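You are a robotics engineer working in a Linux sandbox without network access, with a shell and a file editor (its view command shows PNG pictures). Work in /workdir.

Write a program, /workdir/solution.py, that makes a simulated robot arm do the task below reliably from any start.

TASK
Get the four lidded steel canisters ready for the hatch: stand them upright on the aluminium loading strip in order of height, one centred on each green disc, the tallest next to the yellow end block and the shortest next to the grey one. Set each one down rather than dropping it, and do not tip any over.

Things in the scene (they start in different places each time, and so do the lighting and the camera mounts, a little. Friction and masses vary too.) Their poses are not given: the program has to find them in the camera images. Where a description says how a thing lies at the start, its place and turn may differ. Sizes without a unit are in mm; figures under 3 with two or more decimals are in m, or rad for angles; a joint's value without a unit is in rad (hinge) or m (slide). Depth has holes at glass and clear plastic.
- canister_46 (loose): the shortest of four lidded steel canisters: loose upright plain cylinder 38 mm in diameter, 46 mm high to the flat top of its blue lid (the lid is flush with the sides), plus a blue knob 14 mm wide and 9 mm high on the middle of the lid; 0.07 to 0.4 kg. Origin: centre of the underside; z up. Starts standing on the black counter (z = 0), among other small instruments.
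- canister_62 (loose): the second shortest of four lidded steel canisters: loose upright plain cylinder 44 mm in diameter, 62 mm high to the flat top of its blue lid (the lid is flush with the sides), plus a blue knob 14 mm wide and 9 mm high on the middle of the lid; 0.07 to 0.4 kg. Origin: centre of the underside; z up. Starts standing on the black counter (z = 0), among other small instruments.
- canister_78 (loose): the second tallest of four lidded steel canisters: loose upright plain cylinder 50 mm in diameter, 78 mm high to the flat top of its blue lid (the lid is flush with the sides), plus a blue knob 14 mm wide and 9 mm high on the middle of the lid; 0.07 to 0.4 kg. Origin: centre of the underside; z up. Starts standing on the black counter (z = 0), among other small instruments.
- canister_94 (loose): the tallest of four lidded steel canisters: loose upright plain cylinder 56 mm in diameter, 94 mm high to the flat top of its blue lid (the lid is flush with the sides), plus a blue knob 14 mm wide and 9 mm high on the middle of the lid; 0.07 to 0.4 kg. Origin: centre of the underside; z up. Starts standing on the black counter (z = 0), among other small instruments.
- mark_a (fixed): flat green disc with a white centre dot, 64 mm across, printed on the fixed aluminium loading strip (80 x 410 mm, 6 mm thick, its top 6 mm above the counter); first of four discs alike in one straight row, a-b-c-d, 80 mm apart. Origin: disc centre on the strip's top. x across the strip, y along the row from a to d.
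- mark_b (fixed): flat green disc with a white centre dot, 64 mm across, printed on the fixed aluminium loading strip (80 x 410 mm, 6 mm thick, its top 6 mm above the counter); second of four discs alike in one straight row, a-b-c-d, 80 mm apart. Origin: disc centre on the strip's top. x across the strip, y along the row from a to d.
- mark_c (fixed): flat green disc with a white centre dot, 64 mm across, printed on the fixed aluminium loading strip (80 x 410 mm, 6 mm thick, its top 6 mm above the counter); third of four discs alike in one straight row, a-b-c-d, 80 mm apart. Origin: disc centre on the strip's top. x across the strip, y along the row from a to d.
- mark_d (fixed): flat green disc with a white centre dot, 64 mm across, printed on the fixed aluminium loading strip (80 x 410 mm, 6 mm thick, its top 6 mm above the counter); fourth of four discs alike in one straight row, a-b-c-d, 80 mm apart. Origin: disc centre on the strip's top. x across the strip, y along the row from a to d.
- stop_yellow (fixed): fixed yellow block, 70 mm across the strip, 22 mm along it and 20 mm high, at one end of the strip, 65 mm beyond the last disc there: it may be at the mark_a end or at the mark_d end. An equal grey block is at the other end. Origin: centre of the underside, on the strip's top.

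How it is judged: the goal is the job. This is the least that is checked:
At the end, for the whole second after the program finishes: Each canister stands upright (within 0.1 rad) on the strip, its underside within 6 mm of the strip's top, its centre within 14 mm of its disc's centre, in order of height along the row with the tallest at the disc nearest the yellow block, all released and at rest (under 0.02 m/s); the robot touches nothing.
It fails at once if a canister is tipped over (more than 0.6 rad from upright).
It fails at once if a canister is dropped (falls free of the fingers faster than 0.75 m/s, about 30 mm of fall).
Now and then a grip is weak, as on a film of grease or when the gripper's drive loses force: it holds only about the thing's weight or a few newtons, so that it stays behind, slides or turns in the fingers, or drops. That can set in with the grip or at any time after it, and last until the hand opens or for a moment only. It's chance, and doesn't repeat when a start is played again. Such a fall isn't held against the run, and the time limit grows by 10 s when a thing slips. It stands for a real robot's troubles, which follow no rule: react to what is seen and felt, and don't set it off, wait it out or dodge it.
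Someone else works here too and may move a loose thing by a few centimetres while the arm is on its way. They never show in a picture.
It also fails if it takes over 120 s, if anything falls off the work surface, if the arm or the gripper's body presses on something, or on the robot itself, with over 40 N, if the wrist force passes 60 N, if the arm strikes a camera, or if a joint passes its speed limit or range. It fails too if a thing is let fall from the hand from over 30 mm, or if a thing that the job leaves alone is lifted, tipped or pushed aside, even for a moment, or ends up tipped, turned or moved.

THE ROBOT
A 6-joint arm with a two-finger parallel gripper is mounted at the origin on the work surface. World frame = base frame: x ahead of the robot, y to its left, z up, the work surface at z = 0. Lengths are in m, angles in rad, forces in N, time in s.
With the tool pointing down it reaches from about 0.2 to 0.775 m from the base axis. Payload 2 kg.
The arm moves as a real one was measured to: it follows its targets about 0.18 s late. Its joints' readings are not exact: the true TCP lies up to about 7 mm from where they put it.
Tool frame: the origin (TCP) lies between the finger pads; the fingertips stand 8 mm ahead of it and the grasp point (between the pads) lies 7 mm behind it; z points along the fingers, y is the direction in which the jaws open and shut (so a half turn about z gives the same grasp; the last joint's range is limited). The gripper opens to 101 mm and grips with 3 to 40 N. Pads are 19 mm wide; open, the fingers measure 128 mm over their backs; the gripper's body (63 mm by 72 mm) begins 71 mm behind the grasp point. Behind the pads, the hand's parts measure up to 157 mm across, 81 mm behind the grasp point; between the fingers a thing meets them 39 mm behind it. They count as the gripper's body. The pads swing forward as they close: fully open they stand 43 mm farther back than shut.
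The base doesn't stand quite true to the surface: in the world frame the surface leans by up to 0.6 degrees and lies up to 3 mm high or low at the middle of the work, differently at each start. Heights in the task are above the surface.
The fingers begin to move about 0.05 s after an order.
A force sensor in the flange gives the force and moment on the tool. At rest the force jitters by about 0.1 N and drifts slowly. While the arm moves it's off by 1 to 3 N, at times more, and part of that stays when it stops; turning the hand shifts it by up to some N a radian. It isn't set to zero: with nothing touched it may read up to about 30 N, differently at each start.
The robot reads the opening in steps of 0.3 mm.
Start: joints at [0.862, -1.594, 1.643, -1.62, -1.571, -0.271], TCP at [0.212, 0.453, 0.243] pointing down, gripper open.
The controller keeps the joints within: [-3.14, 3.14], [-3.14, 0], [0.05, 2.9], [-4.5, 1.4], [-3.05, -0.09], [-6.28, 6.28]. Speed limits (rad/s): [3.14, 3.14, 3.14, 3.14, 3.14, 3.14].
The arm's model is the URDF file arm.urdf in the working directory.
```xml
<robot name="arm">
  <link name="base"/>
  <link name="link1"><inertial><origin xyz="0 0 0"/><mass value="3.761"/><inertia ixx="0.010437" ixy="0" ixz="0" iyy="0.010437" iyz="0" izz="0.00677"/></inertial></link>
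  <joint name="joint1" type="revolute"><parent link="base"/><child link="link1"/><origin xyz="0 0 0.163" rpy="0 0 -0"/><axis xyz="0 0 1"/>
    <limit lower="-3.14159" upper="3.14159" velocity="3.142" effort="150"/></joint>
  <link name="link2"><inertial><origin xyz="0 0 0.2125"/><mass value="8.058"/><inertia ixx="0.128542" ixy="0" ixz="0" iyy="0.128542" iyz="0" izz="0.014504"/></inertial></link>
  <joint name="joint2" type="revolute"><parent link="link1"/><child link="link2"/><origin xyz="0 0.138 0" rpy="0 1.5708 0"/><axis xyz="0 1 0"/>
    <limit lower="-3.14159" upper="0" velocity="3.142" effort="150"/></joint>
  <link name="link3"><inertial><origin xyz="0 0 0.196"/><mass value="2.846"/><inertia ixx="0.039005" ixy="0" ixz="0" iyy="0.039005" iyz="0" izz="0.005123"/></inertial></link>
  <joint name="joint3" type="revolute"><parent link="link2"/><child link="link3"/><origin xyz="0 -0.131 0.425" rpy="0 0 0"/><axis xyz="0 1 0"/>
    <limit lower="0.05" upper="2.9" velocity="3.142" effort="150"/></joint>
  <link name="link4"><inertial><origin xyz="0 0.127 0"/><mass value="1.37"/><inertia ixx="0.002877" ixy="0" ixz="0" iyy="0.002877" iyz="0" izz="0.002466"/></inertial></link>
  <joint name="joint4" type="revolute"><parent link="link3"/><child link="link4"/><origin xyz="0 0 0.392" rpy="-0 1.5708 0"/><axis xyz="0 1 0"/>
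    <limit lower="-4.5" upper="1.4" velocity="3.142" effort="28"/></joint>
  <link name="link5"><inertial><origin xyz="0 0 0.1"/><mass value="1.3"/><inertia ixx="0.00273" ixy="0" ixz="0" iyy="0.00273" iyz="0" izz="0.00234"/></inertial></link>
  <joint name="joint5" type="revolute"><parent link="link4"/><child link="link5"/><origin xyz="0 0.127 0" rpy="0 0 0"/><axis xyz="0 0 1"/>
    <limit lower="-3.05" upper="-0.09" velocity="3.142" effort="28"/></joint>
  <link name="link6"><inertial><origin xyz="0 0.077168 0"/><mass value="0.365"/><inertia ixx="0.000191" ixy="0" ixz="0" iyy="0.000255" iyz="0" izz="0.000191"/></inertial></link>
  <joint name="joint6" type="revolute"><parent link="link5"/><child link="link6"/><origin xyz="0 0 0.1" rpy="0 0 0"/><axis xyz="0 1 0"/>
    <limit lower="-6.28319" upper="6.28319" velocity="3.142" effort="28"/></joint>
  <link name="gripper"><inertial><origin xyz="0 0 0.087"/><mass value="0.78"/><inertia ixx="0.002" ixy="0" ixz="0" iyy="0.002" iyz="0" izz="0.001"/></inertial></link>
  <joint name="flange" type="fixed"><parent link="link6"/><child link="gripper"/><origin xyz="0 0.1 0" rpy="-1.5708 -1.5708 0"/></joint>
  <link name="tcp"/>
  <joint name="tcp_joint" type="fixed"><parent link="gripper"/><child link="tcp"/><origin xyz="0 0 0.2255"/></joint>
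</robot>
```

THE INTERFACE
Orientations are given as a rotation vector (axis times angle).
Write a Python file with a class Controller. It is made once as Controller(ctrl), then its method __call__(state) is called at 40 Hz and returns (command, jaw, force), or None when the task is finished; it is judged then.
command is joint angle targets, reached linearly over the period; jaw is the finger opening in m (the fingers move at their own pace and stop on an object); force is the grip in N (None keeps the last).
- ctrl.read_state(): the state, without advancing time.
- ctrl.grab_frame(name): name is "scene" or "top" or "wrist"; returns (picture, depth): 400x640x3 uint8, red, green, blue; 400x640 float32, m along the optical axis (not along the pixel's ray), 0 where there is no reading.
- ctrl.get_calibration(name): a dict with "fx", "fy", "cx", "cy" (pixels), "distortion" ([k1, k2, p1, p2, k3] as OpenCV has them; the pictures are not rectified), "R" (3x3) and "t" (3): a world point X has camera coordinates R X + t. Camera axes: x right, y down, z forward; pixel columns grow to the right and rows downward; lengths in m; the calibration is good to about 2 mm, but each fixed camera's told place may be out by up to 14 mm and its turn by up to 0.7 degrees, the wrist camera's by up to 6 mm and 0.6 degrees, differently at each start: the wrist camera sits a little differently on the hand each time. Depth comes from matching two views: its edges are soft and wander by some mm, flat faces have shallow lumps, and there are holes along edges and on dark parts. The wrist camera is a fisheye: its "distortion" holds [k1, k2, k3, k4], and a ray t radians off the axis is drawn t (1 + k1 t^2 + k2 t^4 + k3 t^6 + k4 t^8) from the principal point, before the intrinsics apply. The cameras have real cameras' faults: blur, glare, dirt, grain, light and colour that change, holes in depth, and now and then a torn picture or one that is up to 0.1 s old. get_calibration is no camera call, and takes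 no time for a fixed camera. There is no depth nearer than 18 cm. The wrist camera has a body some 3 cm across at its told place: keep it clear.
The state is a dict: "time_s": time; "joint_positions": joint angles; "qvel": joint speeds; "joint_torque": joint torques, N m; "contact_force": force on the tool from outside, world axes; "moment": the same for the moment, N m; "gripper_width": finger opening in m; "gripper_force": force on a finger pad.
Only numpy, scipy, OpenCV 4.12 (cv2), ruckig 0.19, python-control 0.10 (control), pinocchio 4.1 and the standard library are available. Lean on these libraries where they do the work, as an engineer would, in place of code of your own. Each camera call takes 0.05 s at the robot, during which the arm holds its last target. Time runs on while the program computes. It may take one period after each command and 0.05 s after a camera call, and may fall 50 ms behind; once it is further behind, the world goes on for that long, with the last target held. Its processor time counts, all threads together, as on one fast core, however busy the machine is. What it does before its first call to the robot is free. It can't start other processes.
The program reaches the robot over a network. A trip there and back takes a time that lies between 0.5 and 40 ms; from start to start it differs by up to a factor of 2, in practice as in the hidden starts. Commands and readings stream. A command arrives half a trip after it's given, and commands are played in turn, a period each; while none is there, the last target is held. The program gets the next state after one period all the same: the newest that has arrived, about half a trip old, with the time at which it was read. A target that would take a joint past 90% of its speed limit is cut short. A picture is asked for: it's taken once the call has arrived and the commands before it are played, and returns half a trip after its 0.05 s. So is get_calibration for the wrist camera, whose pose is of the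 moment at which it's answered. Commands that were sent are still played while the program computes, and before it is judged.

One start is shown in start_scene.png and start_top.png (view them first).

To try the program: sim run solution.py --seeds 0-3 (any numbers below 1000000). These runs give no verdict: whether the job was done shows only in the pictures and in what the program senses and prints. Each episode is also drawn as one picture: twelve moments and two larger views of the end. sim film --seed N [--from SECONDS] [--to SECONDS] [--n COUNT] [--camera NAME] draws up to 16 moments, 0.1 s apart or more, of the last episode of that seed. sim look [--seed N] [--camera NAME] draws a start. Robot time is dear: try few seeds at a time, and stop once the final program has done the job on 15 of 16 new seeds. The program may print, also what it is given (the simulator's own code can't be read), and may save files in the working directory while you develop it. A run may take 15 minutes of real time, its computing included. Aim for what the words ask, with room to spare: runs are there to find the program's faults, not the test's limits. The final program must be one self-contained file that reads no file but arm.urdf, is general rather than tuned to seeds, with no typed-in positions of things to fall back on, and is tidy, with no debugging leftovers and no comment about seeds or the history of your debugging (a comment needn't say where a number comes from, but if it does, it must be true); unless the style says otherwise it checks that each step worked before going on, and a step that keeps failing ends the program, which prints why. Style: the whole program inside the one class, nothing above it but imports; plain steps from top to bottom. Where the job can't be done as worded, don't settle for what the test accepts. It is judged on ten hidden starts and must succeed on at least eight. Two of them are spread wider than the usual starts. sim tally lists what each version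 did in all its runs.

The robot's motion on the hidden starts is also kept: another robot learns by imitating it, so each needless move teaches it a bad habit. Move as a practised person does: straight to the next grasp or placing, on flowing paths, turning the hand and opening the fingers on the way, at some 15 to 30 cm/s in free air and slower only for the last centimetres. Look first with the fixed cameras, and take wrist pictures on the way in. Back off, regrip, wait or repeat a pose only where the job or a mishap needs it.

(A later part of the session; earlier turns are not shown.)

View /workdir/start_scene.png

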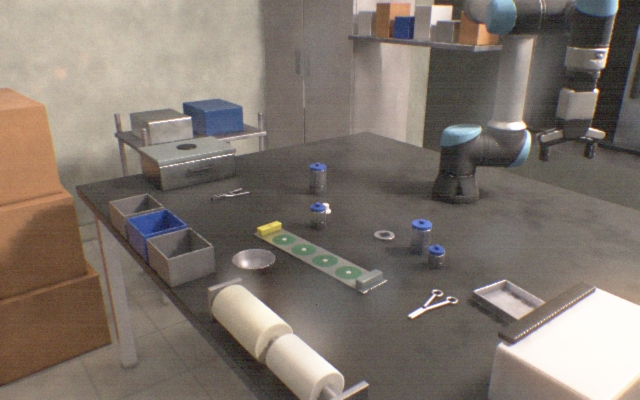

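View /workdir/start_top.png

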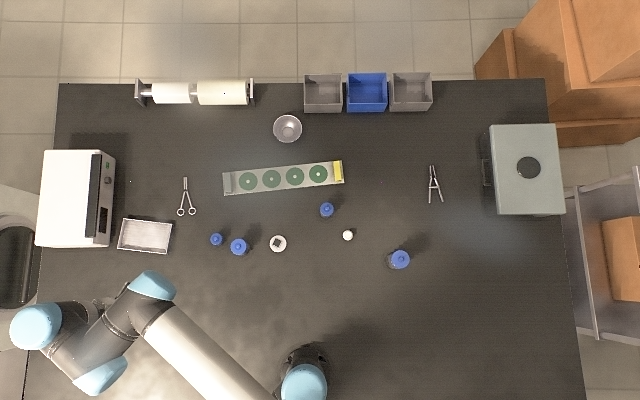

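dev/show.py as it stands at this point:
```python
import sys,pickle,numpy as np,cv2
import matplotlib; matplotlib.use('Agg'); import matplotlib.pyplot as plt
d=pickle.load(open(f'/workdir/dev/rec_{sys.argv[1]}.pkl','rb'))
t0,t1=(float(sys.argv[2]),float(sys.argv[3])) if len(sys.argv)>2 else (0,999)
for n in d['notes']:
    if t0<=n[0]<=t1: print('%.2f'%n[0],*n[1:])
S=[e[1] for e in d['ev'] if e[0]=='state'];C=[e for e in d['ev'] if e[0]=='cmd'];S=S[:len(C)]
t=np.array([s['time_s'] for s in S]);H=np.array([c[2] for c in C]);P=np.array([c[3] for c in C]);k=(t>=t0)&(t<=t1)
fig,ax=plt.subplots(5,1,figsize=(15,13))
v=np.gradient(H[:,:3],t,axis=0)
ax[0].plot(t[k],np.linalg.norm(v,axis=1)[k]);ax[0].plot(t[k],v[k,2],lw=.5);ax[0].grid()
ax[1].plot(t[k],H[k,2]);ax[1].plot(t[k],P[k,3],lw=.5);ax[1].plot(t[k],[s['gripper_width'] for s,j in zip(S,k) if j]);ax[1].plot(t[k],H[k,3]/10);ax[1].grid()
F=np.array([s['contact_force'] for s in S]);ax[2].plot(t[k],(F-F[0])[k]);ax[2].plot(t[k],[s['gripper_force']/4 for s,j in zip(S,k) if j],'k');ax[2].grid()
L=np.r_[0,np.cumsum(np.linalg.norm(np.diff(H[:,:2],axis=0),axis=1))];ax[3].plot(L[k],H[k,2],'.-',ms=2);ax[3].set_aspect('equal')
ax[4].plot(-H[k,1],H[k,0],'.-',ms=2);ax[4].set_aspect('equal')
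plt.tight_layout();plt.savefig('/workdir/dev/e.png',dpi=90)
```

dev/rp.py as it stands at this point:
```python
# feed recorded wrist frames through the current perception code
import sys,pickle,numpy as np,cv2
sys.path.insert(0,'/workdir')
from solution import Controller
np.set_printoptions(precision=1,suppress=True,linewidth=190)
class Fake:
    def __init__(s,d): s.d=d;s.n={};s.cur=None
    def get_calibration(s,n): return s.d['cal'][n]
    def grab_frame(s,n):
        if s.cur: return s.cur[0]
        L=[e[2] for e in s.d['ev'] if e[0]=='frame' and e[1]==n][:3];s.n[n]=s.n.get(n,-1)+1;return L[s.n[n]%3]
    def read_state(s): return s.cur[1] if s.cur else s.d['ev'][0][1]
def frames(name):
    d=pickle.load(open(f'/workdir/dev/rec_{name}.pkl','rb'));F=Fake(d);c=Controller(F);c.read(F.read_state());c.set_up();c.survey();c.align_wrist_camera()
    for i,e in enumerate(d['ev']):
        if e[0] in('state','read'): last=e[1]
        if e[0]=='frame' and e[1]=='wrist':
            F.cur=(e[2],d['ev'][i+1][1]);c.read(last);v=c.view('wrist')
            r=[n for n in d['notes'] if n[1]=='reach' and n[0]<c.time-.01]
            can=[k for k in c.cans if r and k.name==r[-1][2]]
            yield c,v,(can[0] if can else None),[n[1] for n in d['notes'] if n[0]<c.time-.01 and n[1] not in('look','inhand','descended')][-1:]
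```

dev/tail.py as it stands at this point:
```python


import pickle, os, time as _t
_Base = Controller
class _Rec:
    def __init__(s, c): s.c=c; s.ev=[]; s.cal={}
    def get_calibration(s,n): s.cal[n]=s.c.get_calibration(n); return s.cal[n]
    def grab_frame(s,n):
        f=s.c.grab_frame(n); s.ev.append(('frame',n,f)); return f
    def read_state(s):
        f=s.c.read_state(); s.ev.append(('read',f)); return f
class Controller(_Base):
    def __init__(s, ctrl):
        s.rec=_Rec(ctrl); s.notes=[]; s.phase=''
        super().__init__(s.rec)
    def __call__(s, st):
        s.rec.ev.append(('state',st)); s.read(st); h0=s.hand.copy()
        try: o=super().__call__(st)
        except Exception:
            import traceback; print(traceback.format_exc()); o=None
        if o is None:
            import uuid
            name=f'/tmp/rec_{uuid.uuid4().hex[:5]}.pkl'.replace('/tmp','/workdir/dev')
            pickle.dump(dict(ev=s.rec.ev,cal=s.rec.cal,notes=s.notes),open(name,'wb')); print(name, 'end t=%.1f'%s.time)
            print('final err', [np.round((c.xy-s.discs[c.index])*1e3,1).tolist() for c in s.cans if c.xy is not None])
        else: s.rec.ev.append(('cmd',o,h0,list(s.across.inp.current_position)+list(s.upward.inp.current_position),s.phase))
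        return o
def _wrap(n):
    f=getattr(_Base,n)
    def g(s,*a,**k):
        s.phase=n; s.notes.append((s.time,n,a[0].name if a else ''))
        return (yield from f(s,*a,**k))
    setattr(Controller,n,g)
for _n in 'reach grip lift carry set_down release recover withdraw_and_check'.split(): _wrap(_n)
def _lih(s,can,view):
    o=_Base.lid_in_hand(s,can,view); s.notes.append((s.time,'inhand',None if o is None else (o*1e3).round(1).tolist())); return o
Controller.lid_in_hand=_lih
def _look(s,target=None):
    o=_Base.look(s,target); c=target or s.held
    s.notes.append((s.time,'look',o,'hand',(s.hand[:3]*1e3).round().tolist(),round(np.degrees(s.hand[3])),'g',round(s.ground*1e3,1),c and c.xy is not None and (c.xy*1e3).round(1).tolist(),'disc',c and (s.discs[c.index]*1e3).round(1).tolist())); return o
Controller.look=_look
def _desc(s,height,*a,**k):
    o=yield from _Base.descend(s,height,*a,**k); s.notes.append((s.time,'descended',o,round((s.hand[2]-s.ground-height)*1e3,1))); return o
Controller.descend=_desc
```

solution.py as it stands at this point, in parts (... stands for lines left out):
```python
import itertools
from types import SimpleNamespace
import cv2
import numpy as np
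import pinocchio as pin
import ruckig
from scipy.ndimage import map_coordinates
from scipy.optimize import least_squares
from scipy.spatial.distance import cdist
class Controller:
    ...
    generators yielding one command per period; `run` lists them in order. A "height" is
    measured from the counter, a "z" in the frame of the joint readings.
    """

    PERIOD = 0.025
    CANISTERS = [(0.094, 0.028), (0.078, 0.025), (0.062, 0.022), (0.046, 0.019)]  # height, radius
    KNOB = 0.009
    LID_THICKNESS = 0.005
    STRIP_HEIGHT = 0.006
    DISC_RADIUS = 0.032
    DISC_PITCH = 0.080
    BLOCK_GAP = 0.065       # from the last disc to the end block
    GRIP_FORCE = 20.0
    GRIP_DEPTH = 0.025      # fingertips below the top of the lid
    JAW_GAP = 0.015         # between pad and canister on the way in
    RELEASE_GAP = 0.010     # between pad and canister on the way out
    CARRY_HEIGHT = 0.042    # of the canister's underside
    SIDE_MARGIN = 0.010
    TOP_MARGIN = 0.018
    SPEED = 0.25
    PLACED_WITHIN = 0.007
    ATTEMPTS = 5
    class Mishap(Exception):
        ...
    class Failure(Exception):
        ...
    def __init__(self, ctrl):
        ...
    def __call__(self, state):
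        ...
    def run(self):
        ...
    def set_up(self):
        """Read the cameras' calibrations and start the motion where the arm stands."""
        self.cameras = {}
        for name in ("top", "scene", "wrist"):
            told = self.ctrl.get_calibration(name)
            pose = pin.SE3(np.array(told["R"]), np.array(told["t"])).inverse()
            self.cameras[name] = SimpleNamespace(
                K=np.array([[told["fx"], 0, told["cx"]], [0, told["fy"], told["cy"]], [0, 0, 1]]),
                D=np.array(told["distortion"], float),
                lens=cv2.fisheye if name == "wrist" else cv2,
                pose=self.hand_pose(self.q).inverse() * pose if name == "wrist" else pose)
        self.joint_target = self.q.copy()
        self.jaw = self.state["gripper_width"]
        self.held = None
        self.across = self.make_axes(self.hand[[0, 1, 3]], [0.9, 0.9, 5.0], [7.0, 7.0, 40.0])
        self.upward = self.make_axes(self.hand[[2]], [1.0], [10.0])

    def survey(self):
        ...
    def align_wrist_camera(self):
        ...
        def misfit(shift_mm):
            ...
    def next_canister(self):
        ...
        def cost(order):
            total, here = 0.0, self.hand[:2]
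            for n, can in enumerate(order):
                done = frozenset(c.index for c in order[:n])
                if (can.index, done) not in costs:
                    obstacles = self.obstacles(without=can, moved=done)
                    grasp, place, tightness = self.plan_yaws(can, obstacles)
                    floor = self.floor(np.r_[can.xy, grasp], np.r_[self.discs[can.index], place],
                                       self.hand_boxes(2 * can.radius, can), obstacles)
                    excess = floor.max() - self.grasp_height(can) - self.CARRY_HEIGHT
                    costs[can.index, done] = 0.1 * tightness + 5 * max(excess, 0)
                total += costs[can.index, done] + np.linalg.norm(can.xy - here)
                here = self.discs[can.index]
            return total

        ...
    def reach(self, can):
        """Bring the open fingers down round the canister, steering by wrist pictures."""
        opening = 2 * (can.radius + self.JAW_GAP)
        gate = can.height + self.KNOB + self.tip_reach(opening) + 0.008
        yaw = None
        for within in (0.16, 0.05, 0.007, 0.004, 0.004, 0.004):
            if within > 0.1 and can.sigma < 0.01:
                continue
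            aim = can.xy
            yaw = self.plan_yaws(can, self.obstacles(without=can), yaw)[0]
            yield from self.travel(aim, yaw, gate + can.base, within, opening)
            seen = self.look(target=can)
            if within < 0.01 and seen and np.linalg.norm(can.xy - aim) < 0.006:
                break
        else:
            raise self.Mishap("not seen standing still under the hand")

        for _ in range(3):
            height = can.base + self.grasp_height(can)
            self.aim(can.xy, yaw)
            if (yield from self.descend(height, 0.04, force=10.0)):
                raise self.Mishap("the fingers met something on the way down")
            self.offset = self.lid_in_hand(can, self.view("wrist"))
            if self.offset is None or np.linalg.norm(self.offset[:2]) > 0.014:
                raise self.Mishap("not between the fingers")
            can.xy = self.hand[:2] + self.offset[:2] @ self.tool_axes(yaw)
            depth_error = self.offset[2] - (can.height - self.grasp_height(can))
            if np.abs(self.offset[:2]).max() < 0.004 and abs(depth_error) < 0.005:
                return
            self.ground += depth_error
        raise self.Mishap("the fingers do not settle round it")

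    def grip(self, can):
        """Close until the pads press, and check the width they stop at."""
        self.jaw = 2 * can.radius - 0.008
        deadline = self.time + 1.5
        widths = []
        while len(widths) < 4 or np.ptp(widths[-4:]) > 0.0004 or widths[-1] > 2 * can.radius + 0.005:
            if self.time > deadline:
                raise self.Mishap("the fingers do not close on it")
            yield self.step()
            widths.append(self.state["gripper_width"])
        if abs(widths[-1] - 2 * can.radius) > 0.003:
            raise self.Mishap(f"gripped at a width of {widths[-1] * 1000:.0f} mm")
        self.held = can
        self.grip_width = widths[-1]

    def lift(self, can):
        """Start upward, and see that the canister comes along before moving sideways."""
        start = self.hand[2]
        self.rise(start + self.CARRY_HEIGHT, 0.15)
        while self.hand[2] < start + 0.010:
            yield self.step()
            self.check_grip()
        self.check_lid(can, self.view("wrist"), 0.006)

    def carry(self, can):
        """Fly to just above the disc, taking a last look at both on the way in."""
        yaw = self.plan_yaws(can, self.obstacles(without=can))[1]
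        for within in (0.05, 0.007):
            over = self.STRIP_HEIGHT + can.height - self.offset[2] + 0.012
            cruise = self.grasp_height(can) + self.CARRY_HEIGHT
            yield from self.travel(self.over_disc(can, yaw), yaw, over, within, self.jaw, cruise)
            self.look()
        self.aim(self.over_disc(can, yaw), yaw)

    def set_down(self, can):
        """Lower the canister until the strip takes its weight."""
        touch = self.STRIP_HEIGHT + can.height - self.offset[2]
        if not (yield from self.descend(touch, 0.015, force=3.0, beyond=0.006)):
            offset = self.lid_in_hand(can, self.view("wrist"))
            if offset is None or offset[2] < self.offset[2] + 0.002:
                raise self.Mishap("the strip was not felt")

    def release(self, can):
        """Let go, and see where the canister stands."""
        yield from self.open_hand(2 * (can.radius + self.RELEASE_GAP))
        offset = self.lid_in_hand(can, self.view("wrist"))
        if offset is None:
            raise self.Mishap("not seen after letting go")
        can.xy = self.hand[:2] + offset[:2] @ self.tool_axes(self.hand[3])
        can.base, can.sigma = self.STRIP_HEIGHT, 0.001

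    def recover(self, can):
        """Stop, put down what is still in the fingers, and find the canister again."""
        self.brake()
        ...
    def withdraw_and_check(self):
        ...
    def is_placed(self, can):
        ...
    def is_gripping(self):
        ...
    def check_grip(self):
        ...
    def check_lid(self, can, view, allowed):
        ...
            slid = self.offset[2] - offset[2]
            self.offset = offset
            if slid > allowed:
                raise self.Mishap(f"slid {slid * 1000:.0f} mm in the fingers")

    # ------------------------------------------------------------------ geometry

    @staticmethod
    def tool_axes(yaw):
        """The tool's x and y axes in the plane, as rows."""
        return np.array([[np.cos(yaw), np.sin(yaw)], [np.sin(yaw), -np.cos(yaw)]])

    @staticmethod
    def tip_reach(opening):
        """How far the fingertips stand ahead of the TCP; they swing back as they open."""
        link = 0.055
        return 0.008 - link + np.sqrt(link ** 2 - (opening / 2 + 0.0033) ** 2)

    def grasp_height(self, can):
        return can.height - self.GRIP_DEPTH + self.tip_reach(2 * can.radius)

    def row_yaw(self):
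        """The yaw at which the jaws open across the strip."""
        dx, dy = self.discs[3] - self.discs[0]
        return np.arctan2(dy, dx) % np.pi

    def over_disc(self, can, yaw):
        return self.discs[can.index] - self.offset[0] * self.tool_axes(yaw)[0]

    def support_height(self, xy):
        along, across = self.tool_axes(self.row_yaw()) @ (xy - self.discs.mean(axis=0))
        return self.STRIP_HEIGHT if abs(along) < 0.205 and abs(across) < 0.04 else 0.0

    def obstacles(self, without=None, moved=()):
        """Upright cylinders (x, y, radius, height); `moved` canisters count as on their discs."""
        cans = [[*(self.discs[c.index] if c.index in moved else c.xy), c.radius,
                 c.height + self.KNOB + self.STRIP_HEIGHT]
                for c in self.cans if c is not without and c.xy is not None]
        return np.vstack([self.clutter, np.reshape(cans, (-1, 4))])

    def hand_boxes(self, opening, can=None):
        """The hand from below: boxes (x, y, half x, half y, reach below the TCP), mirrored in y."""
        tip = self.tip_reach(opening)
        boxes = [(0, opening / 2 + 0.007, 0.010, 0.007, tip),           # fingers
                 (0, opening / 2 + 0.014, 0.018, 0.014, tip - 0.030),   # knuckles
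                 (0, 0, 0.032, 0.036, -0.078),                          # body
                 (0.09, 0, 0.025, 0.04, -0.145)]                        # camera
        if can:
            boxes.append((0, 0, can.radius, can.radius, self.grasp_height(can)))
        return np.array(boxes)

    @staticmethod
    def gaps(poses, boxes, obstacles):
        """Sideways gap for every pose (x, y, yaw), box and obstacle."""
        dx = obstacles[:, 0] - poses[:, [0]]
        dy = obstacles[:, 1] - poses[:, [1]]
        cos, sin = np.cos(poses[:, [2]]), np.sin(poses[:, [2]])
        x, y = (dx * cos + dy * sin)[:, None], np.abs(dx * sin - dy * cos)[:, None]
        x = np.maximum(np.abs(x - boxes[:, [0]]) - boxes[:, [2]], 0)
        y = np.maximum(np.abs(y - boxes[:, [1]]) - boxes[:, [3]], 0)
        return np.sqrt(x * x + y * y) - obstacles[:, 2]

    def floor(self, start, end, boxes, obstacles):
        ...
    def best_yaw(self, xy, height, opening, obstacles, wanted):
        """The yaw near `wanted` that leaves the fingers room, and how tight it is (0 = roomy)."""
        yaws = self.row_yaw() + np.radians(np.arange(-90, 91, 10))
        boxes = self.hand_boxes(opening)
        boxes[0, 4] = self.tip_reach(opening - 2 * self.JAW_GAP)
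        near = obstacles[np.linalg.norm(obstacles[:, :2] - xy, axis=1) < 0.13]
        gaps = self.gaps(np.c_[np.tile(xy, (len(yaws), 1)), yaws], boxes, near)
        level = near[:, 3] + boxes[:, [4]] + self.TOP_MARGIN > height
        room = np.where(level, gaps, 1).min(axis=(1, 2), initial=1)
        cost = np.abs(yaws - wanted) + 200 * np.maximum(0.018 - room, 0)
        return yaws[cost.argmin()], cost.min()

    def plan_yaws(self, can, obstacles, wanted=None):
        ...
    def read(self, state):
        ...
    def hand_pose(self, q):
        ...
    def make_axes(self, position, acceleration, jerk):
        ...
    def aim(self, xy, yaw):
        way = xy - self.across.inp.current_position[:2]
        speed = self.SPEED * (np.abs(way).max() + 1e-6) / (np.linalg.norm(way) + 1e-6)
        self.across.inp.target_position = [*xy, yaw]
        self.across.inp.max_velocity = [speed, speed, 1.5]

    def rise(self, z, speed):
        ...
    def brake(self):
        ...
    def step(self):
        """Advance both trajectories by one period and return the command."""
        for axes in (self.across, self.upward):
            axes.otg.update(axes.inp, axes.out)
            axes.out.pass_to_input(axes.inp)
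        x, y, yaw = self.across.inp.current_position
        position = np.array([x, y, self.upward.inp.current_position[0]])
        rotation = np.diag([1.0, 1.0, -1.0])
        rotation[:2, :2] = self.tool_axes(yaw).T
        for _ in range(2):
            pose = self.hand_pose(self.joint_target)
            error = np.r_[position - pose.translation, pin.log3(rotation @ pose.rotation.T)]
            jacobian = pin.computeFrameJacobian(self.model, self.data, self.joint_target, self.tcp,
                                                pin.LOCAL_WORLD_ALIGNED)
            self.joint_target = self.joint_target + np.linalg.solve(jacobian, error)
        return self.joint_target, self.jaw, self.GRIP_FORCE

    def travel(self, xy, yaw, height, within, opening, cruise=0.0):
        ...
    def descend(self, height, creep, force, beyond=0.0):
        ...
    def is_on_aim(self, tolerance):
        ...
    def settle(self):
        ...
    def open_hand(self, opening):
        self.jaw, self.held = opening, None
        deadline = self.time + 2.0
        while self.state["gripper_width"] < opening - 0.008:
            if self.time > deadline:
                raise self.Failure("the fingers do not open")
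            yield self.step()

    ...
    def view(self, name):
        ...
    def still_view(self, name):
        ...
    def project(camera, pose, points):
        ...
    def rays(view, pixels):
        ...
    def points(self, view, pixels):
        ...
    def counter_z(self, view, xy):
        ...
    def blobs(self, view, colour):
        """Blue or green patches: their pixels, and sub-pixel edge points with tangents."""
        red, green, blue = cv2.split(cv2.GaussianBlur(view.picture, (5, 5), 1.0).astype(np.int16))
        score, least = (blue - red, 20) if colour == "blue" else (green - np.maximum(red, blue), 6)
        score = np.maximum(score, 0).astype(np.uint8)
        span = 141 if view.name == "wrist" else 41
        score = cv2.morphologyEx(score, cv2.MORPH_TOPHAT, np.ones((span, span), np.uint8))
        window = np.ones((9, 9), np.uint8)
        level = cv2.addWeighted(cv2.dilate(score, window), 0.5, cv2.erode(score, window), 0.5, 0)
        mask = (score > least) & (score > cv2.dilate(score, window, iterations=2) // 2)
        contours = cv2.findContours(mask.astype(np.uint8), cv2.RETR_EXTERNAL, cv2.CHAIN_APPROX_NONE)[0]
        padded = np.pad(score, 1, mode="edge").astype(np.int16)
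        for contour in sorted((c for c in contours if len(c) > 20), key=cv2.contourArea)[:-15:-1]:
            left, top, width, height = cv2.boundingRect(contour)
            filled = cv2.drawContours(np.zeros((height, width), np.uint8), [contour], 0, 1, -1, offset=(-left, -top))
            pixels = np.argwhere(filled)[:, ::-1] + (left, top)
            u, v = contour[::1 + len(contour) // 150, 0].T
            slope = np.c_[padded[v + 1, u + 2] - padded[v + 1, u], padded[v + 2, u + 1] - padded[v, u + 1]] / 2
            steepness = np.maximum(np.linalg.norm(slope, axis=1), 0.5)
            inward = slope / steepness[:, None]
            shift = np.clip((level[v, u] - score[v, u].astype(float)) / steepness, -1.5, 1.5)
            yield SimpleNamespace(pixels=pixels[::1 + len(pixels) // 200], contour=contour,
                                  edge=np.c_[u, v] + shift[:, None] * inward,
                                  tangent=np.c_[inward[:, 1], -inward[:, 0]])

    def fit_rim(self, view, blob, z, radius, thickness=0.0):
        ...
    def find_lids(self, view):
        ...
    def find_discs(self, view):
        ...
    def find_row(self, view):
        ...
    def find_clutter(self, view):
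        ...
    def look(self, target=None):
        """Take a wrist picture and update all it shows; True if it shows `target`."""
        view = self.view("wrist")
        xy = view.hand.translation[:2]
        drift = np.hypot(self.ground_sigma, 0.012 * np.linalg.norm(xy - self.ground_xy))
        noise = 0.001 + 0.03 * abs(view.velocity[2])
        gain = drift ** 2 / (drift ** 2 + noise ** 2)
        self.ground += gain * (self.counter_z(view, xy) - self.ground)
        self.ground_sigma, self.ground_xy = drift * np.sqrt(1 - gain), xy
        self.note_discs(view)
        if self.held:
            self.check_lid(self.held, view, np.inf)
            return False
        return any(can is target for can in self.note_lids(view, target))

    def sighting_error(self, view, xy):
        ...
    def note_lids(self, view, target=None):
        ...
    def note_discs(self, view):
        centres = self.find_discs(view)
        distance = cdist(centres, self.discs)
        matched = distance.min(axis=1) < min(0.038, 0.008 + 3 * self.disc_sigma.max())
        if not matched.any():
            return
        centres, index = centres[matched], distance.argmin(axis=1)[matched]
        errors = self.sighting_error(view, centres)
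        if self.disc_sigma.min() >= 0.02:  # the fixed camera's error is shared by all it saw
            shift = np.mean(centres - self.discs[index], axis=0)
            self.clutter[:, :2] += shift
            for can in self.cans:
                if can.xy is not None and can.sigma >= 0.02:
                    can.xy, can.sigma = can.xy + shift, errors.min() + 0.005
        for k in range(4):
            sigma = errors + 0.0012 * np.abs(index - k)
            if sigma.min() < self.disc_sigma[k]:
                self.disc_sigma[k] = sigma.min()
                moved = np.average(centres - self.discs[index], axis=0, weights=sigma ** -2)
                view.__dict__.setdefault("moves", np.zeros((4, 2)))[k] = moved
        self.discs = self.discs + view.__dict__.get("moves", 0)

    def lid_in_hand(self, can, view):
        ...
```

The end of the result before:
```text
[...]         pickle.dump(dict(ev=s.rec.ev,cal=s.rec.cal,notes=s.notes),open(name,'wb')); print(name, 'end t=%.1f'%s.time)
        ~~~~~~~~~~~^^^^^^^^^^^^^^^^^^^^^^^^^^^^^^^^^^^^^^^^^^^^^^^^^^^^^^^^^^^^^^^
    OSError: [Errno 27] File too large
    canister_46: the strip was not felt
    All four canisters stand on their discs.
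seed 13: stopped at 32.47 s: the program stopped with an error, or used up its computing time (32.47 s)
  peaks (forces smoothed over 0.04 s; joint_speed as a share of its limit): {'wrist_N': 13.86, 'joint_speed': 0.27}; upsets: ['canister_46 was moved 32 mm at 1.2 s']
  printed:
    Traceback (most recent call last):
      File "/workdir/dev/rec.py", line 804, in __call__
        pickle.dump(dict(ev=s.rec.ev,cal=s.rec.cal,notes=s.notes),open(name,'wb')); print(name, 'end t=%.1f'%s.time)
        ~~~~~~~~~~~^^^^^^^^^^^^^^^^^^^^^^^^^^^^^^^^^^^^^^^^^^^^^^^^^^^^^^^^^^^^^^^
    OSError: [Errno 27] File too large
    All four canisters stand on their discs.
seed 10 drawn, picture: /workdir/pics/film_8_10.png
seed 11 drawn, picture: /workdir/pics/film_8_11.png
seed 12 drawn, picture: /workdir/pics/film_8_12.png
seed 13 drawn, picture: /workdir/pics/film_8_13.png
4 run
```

```bash
cd /workdir; rm -f dev/rec_*.pkl.tmp; for f in dev/rec_*.pkl; do [ $f != dev/rec_3ec57.pkl ] && rm $f; done
python3 - <<'E'
import re
s=open('solution.py').read()
def rep(a,b,n=1):
    global s
    assert s.count(a)==n,(a,s.count(a))
    s=s.replace(a,b)
def method(name,new):
    global s
    m=re.search(r'    def %s\(.*?(?=\n    (def |@|# ---)|\Z)'%name,s,re.S)
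    s=s[:m.start()]+new.lstrip('\n')+s[m.end():]
rep('LID_THICKNESS = 0.005','LID_THICKNESS = 0.003')
rep('''score, least = (blue - red, 20) if colour == "blue" else (green - np.maximum(red, blue), 6)''',
'''if colour == "blue":
            score, least = blue - (red + green) // 2, 18
        else:
            score, least = green - np.maximum(red, blue), 6''')
rep('''        self.held = None
        self.across''','''        self.held = None
        self.swerve, self.swerve_length = np.zeros(2), 1.0
        self.across''')
rep('''                    floor = self.floor(np.r_[can.xy, grasp], np.r_[self.discs[can.index], place],
                                       self.hand_boxes(2 * can.radius, can), obstacles)
''','''                    path = self.path(np.r_[can.xy, grasp], np.r_[self.discs[can.index], place])
                    floor = self.floor(path, self.hand_boxes(2 * can.radius, can), obstacles)
''')
rep('''            self.offset = self.lid_in_hand(can, self.view("wrist"))
            if self.offset is None or np.linalg.norm(self.offset[:2]) > 0.014:
                raise self.Mishap("not between the fingers")
            can.xy = self.hand[:2] + self.offset[:2] @ self.tool_axes(yaw)
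            depth_error = self.offset[2] - (can.height - self.grasp_height(can))
            if np.abs(self.offset[:2]).max() < 0.004 and abs(depth_error) < 0.005:
                return
            self.ground += depth_error
''','''            self.offset = self.locate_between_fingers(can)
            if self.offset is None or np.linalg.norm(self.offset[:2]) > 0.014:
                raise self.Mishap("not between the fingers")
            depth_error = self.offset[2] - self.standing_lid(can)
            if np.abs(self.offset[:2]).max() < 0.004 and abs(depth_error) < 0.005:
                return
            self.ground += depth_error
''')
rep('''        self.grip_width = widths[-1]
''','''        self.grip_width = widths[-1]
        self.offset[1:] = 0.0, self.standing_lid(can)
''')
method('lift','''
    def lift(self, can):
        """Start upward, and see that the canister comes along before moving sideways."""
        start = self.hand[2]
        self.rise(start + self.CARRY_HEIGHT, 0.15)
        while self.hand[2] < start + 0.012:
            yield self.step()
            self.check_grip()
        if self.track_held_lid(self.view("wrist")) > 0.005:
            raise self.Mishap("slides in the fingers when lifted")
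''')
method('carry','''
    def carry(self, can):
        """Fly low to just above the disc, taking a last look at both on the way in."""
        obstacles = self.obstacles(without=can)
        yaw = self.plan_yaws(can, obstacles)[1]
        swerve = self.plan_swerve(can, np.r_[self.over_disc(can, yaw), yaw], obstacles)
        cruise = self.grasp_height(can) + self.CARRY_HEIGHT
        for within in (0.05, 0.007):
            over = self.STRIP_HEIGHT + can.height - self.offset[2] + 0.012
            yield from self.travel(self.over_disc(can, yaw), yaw, over, within, self.jaw, cruise, swerve)
            swerve = None
            self.look()
        self.aim(self.over_disc(can, yaw), yaw)
''')
method('set_down','''
    def set_down(self, can):
        """Lower the canister until the strip takes its weight, or it is seen to stand."""
        can.base = self.STRIP_HEIGHT
        touch = can.base + can.height - self.offset[2]
        if not (yield from self.descend(touch, 0.015, force=3.0, beyond=0.008)):
            offset = self.locate_between_fingers(can)
            if offset is None or offset[2] > self.standing_lid(can) + 0.005:
                raise self.Mishap("it does not come to rest on the strip")
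''')
method('release','''
    def release(self, can):
        """Let go, and see where the canister stands."""
        yield from self.open_hand(2 * (can.radius + self.RELEASE_GAP))
        if self.locate_between_fingers(can) is None:
            raise self.Mishap("not seen after letting go")
''')
method('check_lid','''
    def standing_lid(self, can):
        """How far above the TCP the lid is when the canister stands."""
        return self.ground + can.base + can.height - self.hand[2]

    def locate_between_fingers(self, can):
        """Offset of the standing canister's lid from the TCP, or None; updates its place."""
        for _ in range(2):
            offset = self.lid_in_hand(can, self.view("wrist"), self.standing_lid(can))
            if offset is not None:
                can.xy = self.hand[:2] + offset[:2] @ self.tool_axes(self.hand[3])
                can.sigma = 0.001
                return offset
        return None

    def track_held_lid(self, view):
        """Measure the held lid again; returns how far it has slid down."""
        offset = self.lid_in_hand(self.held, view, self.offset[2])
        if offset is None:
            return 0.0
        slid, self.offset = self.offset[2] - offset[2], offset
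        return slid
''')
rep('self.check_lid(self.held, view, np.inf)','self.track_held_lid(view)')
method('lid_in_hand','''
    def lid_in_hand(self, can, view, up):
        """Offset (tool x, tool y, up) of the lid between the fingers, or None.

        It is too near for depth, so it is taken to be `up` above the TCP unless its size says otherwise.
        """
        origin, tcp = view.pose.translation, view.hand.translation
        best_arc, best = 0.4, None
        for blob in self.blobs(view, "blue"):
            rim = self.fit_rim(view, blob, tcp[2] + up, can.radius, self.LID_THICKNESS)
            if rim is None or rim.arc <= best_arc:
                continue
            lid = np.r_[rim.xy, tcp[2] + up]
            by_size = origin + (lid - origin) * can.radius / rim.radius
            if abs(by_size[2] - lid[2]) > 0.005:
                lid = by_size
            offset = view.hand.rotation.T @ (lid - tcp) * (1, 1, -1)
            if np.linalg.norm(offset[:2]) < 0.02 and abs(offset[2] - up) < 0.04:
                best_arc, best = rim.arc, offset
        return best
''')
method('hand_boxes','''
    def hand_boxes(self, opening, can=None):
        """The hand from below: boxes (x, y, half x, half y, rounding, reach below the TCP), mirrored in y."""
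        tip = self.tip_reach(opening)
        boxes = [(0, opening / 2 + 0.007, 0.010, 0.007, 0, tip),            # fingers
                 (0, opening / 2 + 0.014, 0.018, 0.014, 0, tip - 0.030),    # knuckles
                 (0, 0, 0.032, 0.036, 0, -0.078),                           # body
                 (0.09, 0, 0.025, 0.04, 0, -0.145)]                         # camera
        if can:
            boxes.append((0, 0, 0, 0, can.radius, self.grasp_height(can)))
        return np.array(boxes)
''')
rep('np.sqrt(x * x + y * y) - obstacles[:, 2]','np.sqrt(x * x + y * y) - boxes[:, [4]] - obstacles[:, 2]')
method('floor','''
    @staticmethod
    def path(start, end, swerve=(0, 0)):
        """Poses (x, y, yaw) at even steps along a move that bows out by `swerve` at its middle."""
        share = np.linspace(0, 1, 3 + int(np.linalg.norm(end[:2] - start[:2]) / 0.008))[:, None]
        return start + share * (end - start) + 4 * share * (1 - share) * np.r_[swerve, 0]

    def floor(self, path, boxes, obstacles):
        """Lowest safe height of the TCP at each pose of a path."""
        near = obstacles[cdist(obstacles[:, :2], path[:, :2]).min(axis=1) < 0.13]
        needed = near[:, 3] + boxes[:, [5]] + self.TOP_MARGIN
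        return np.where(self.gaps(path, boxes, near) < self.SIDE_MARGIN, needed, 0).max(axis=(1, 2), initial=0)

    def plan_swerve(self, can, end, obstacles):
        """The bow that carries the canister round things, where that is cheaper than over them."""
        start = self.hand[[0, 1, 3]]
        sideways = np.array([start[1] - end[1], end[0] - start[0]])
        boxes = self.hand_boxes(2 * can.radius, can)
        boxes[:, 4] += 0.003
        best_cost, best = np.inf, None
        for bow in (0, 0.06, -0.06, 0.12, -0.12, 0.18, -0.18, 0.24, -0.24):
            path = self.path(start, end, bow * sideways)
            length = np.linalg.norm(np.diff(path[:, :2], axis=0), axis=1).sum()
            reach = np.linalg.norm(path[:, :2], axis=1)
            if length < best_cost and (bow == 0 or 0.25 < reach.min() and reach.max() < 0.76):
                excess = self.floor(path, boxes, obstacles).max() - self.grasp_height(can) - self.CARRY_HEIGHT
                if length + 2 * max(excess, 0) < best_cost:
                    best_cost, best = length + 2 * max(excess, 0), bow * sideways
        return best
''')
rep('boxes[0, 4] = self.tip','boxes[0, 5] = self.tip')
rep('near[:, 3] + boxes[:, [4]] + self.TOP_MARGIN > height','near[:, 3] + boxes[:, [5]] + self.TOP_MARGIN > height')
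rep('''        self.across.inp.target_position = [*xy, yaw]
''','''        speed /= np.hypot(1, 2 * np.linalg.norm(self.swerve) / self.swerve_length)
        self.across.inp.target_position = [*xy, yaw]
''')
method('brake','''
    def commanded(self):
        """The pose (x, y, yaw) now asked for: the straight move with its swerve added."""
        pose = np.array(self.across.inp.current_position)
        share = min(np.linalg.norm(pose[:2] - self.across.inp.target_position[:2]) / self.swerve_length, 1)
        return pose + 4 * share * (1 - share) * np.r_[self.swerve, 0]

    def straighten(self):
        self.across.inp.current_position = list(self.commanded())
        self.swerve = np.zeros(2)

    def brake(self):
        self.straighten()
        for axes in (self.across, self.upward):
            position, velocity = np.array(axes.inp.current_position), np.array(axes.inp.current_velocity)
            axes.inp.target_position = list(position + 0.2 * velocity)
''')
rep('x, y, yaw = self.across.inp.current_position','x, y, yaw = self.commanded()')
method('travel','''
    def travel(self, xy, yaw, height, within, opening, cruise, swerve=None):
        """Arc over what is in the way toward `height` above xy, until `within` of it sideways."""
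        if not 0.2 < np.linalg.norm(xy) < 0.775:
            raise self.Failure(f"the point {xy.round(3)} is out of reach")
        path = self.path(self.hand[[0, 1, 3]], np.r_[xy, yaw], (0, 0) if swerve is None else swerve)
        to_go = np.linalg.norm(path[:, :2] - xy, axis=1)
        boxes = self.hand_boxes(self.jaw, self.held)
        if not self.held:
            boxes = np.vstack([boxes, self.hand_boxes(opening)])
        floor = self.floor(path, boxes, self.obstacles(without=self.held))
        take_off = (floor - 0.012 - 0.5 * (to_go[0] - to_go)).max()
        cruise = max(cruise, floor.max(), self.hand[2] - self.ground)
        moving = np.linalg.norm(self.across.inp.current_velocity[:2]) > 0.01
        deadline = self.time + 4.0 + 2 * to_go[0] / self.SPEED
        aimed = False
        while True:
            if not aimed and (moving or self.upward.inp.current_position[0] - self.ground > take_off):
                aimed, self.jaw = True, opening
                if swerve is not None:
                    self.swerve = swerve
                    self.swerve_length = np.linalg.norm(xy - self.across.inp.current_position[:2]) + 1e-6
                self.aim(xy, yaw)
            left = np.linalg.norm(xy - self.hand[:2])
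            glide = min(cruise, height + min(0.5 * left + 0.02, max(1.2 * (left - 0.025), 0)))
            self.rise(self.ground + max(glide, floor[to_go <= left + 0.008].max()), 0.16)
            if aimed and left < within and abs(yaw - self.hand[3]) < 0.03 + 8 * within:
                return
            if self.time > deadline:
                raise self.Failure("the arm does not follow its commands")
            yield self.step()
            self.check_grip()
''')
rep('''yield from self.travel(aim, yaw, gate + can.base, within, opening)''','''yield from self.travel(aim, yaw, can.base + gate, within, opening, can.base + gate + 0.035)''')
rep('''        self.jaw, self.held = opening, None
''','''        self.straighten()
        self.jaw, self.held = opening, None
''')
rep('''        for k in range(4):
            sigma = errors + 0.0012 * np.abs(index - k)
            if sigma.min() < self.disc_sigma[k]:
                self.disc_sigma[k] = sigma.min()
                moved = np.average(centres - self.discs[index], axis=0, weights=sigma ** -2)
                view.__dict__.setdefault("moves", np.zeros((4, 2)))[k] = moved
        self.discs = self.discs + view.__dict__.get("moves", 0)
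''','''        misses = centres - self.discs[index]
        for k in range(4):
            sigma = errors + 0.0012 * np.abs(index - k)
            if sigma.min() < self.disc_sigma[k]:
                self.disc_sigma[k] = sigma.min()
                self.discs[k] += np.average(misses, axis=0, weights=sigma ** -4)
''')
open('solution.py','w').write(s)
t=open('dev/tail.py').read()
t=t.replace("pickle.dump(dict(ev=s.rec.ev,cal=s.rec.cal,notes=s.notes),open(name,'wb'));",
"b=pickle.dumps(dict(ev=s.rec.ev,cal=s.rec.cal,notes=s.notes)); [open(name+'.%d'%(i//30000000),'wb').write(b[i:i+30000000]) for i in range(0,len(b),30000000)];")
t=t.replace("def _lih(s,can,view):\n    o=_Base.lid_in_hand(s,can,view);","def _lih(s,can,view,up):\n    o=_Base.lid_in_hand(s,can,view,up);")
open('dev/tail.py','w').write(t)
E
cat > dev/go.sh <<'E'
cd /workdir; cat solution.py dev/tail.py > dev/rec.py; sim run dev/rec.py --seeds $1 | grep -v drawn
for f in dev/rec_*.pkl.0; do b=${f%.0}; cat $b.? > $b; rm $b.?; done
E
df -h /workdir | tail -1; bash dev/go.sh 10-13
```

```text
/dev/vda        252G  2.4G   79G   3% /
seed 10: ran (33.4 s, 0.14 s of it while the program computed)
  peaks (forces smoothed over 0.04 s; joint_speed as a share of its limit): {'wrist_N': 12.76, 'joint_speed': 0.38}
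  printed:
    All four canisters stand on their discs.
    /workdir/dev/rec_70679.pkl end t=31.9
    final err [[-0.4, 0.0], [-0.4, -0.7], [-0.5, -0.3], [0.2, 1.3]]
seed 11: ran (31.67 s, 0.23 s of it while the program computed)
  peaks (forces smoothed over 0.04 s; joint_speed as a share of its limit): {'wrist_N': 14.12, 'joint_speed': 0.34}
  printed:
    Stopped: cannot see canister_94
    /workdir/dev/rec_4e793.pkl end t=30.1
    final err [[0.5, 0.6], [0.7, -0.9], [0.6, -1.1], [0.5, -0.2]]
seed 12: ran (32.69 s, 0.23 s of it while the program computed)
  peaks (forces smoothed over 0.04 s; joint_speed as a share of its limit): {'wrist_N': 12.56, 'joint_speed': 0.25}
  printed:
    All four canisters stand on their discs.
    /workdir/dev/rec_a1a44.pkl end t=31.1
    final err [[0.4, -0.6], [0.4, -0.8], [0.3, -4.2], [0.6, 1.0]]
seed 13: ran (33.89 s, 0.18 s of it while the program computed)
  peaks (forces smoothed over 0.04 s; joint_speed as a share of its limit): {'wrist_N': 13.95, 'joint_speed': 0.29}; upsets: ['canister_46 was moved 32 mm at 1.2 s']
  printed:
    All four canisters stand on their discs.
    /workdir/dev/rec_9eb71.pkl end t=32.4
    final err [[0.6, -0.7], [0.7, -0.6], [1.0, -0.9], [0.9, -0.6]]
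4 run
```

```bash
cd /workdir/dev; python3 show.py a1a44 | grep -v look; python3 show.py 9eb71; cat > r2.py <<'E'
from rp import *
ims=[]
for name in sys.argv[1:]:
  L=[]
  for c,v,can,ph in frames(name):
    if ph==['withdraw_and_check']: L.append((c,v))
  c,v=L[0]
  print([(a.name,b*1e3) for a,b,_ in c.find_lids(v)])
  e=v.picture[...,::-1].copy()
  for b in c.blobs(v,'blue'):
     for u in b.edge: cv2.circle(e,tuple((u+.5).astype(int)),0,(0,0,255),-1)
  ims.append(cv2.resize(e[40:340,240:440],None,fx=2,fy=2))
cv2.imwrite('d.png',np.hstack(ims))
E
python3 r2.py 4e793 a1a44 70679
```

View /workdir/dev/d.png

View /workdir/dev/e.png

```text
0.47 reach canister_46
2.98 descended False 1.3
3.05 inhand [0.1, -1.2, 21.1]
3.05 grip canister_46
3.45 lift canister_46
3.89 inhand [0.0, 0.3, 21.5]
3.89 carry canister_46
5.01 inhand [-0.6, 0.4, 21.5]
5.33 inhand [-1.2, 0.5, 21.5]
5.33 set_down canister_46
6.22 descended True -1.5
6.22 release canister_46
6.49 inhand [-0.1, 0.4, 23.3]
6.49 reach canister_62
10.77 descended False 1.4
10.83 inhand [-0.2, 0.4, 22.5]
10.83 grip canister_62
11.23 lift canister_62
11.68 inhand [-0.8, 0.4, 22.9]
11.68 carry canister_62
14.14 inhand [-0.8, 0.2, 22.9]
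14.43 inhand [-0.2, 0.2, 22.9]
14.43 set_down canister_62
15.46 descended True -0.7
15.46 release canister_62
15.72 inhand [-4.3, 1.2, 18.7]
15.72 reach canister_78
18.97 descended False 1.4
19.03 inhand [0.4, 0.1, 24.1]
19.03 grip canister_78
19.43 lift canister_78
19.88 inhand [0.6, 0.1, 24.6]
19.88 carry canister_78
21.17 inhand [0.2, 0.1, 24.6]
21.46 inhand [0.1, 0.2, 24.6]
21.46 set_down canister_78
22.38 descended True 0.3
22.38 release canister_78
22.65 inhand [-0.6, 0.5, 24.5]
22.65 reach canister_94
25.88 descended False 1.2
25.94 inhand [-0.0, 0.2, 26.2]
25.94 grip canister_94
26.34 lift canister_94
26.78 inhand [0.2, 0.2, 26.5]
26.78 carry canister_94
28.23 inhand [-0.4, 0.1, 26.5]
28.52 inhand [-0.3, 0.1, 26.5]
28.52 set_down canister_94
29.59 descended True 0.3
29.59 release canister_94
29.86 inhand [-0.8, 0.5, 26.5]
29.86 withdraw_and_check 
0.53 look False hand [212.0, 453.0, 243.0] 65 g 7.3 None disc None
0.53 reach canister_46
1.86 look True hand [410.0, 329.0, 137.0] 89 g 6.9 [426.2, 283.1] disc [633.6, 27.5]
2.53 look True hand [427.0, 286.0, 66.0] 91 g 6.3 [418.0, 283.6] disc [633.8, 25.6]
3.13 look True hand [420.0, 284.0, 78.0] 92 g 5.8 [418.0, 283.4] disc [634.6, 25.9]
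4.01 descended False 1.4
4.08 inhand [0.4, -0.5, 21.1]
4.08 grip canister_46
4.51 lift canister_46
4.98 inhand [0.2, 0.1, 21.5]
4.98 carry canister_46
6.59 inhand [0.4, 0.0, 21.5]
6.59 look False hand [617.0, 48.0, 72.0] 101 g 4.6 [417.4, 283.7] disc [634.6, 25.9]
6.88 inhand [0.3, 0.1, 21.5]
6.88 look False hand [633.0, 28.0, 69.0] 102 g 4.5 [417.4, 283.7] disc [633.9, 23.2]
6.88 set_down canister_46
7.83 descended True 0.3
7.83 release canister_46
8.11 inhand [-0.5, 0.7, 21.5]
8.11 reach canister_94
9.24 look False hand [583.0, -64.0, 133.0] 102 g 4.4 [513.8, -180.7] disc [585.2, 260.4]
9.78 look True hand [531.0, -158.0, 133.0] 102 g 4.2 [514.2, -187.8] disc [585.2, 260.4]
10.18 look True hand [515.0, -185.0, 120.0] 102 g 4.1 [515.2, -187.5] disc [585.2, 260.4]
11.08 descended False 1.3
11.17 inhand [0.6, -0.5, 26.3]
11.17 grip canister_94
11.57 lift canister_94
12.04 inhand [0.6, 0.2, 26.5]
12.04 carry canister_94
14.14 inhand [1.0, 0.0, 26.5]
14.14 look False hand [581.0, 230.0, 116.0] 102 g 5.3 [514.6, -187.0] disc [585.2, 260.4]
14.44 inhand [1.0, 0.0, 26.5]
14.44 look False hand [585.0, 257.0, 112.0] 102 g 5.3 [514.6, -187.0] disc [585.4, 262.2]
14.44 set_down canister_94
15.34 descended True 0.4
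15.34 release canister_94
15.62 inhand [0.1, 0.4, 26.4]
15.62 reach canister_78
18.24 look False hand [534.0, -211.0, 122.0] 102 g 4.1 [517.5, -349.8] disc [602.1, 184.1]
18.77 look True hand [523.0, -320.0, 122.0] 101 g 4.0 [519.9, -355.4] disc [602.1, 184.1]
19.14 look True hand [520.0, -353.0, 108.0] 101 g 4.0 [519.1, -358.3] disc [602.1, 184.1]
19.87 descended False 1.4
19.95 inhand [0.8, 0.0, 24.3]
19.95 grip canister_78
20.38 lift canister_78
20.86 inhand [0.4, 0.2, 24.6]
20.86 carry canister_78
23.42 inhand [0.8, 0.1, 24.6]
23.42 look False hand [592.0, 157.0, 110.0] 101 g 4.8 [518.9, -357.5] disc [602.1, 184.1]
23.70 inhand [0.8, 0.2, 24.6]
23.70 look False hand [601.0, 181.0, 105.0] 101 g 4.8 [518.9, -357.5] disc [601.7, 180.5]
23.70 set_down canister_78
24.77 descended True 0.2
24.77 release canister_78
25.06 inhand [0.0, 0.6, 24.7]
25.06 reach canister_62
25.92 look True hand [572.0, 159.0, 109.0] 101 g 4.9 [454.6, 73.3] disc [617.9, 101.5]
26.49 look True hand [477.0, 92.0, 110.0] 101 g 4.7 [456.8, 74.1] disc [617.9, 101.5]
26.74 look True hand [458.0, 76.0, 107.0] 101 g 4.6 [453.3, 71.6] disc [617.9, 101.5]
27.57 descended False 1.4
27.64 inhand [1.7, 1.4, 22.6]
27.64 grip canister_62
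28.04 lift canister_62
28.52 inhand [1.3, 0.3, 22.9]
28.52 carry canister_62
29.47 inhand [1.5, 0.1, 22.9]
29.47 look False hand [587.0, 94.0, 86.0] 101 g 4.7 [454.3, 73.5] disc [617.9, 101.5]
29.77 inhand [1.7, 0.2, 22.9]
29.77 look False hand [615.0, 99.0, 81.0] 101 g 4.7 [454.3, 73.5] disc [617.3, 102.5]
29.77 set_down canister_62
30.67 descended True 0.3
30.67 release canister_62
30.94 inhand [0.7, 0.8, 22.9]
30.94 withdraw_and_check 
[('canister_78', array([565.6,  43.8])), ('canister_62', array([552.8, 121.5])), ('canister_46', array([540.5, 201.4]))]
[('canister_78', array([537.6, 157.6])), ('canister_94', array([521.3,  79.1])), ('canister_62', array([554.3, 236.9])), ('canister_46', array([573.2, 318.4]))]
[('canister_94', array([590.2, -79.1])), ('canister_78', array([606.2,  -3.9])), ('canister_62', array([621.7,  75.1])), ('canister_46', array([637.8, 154.3]))]
```

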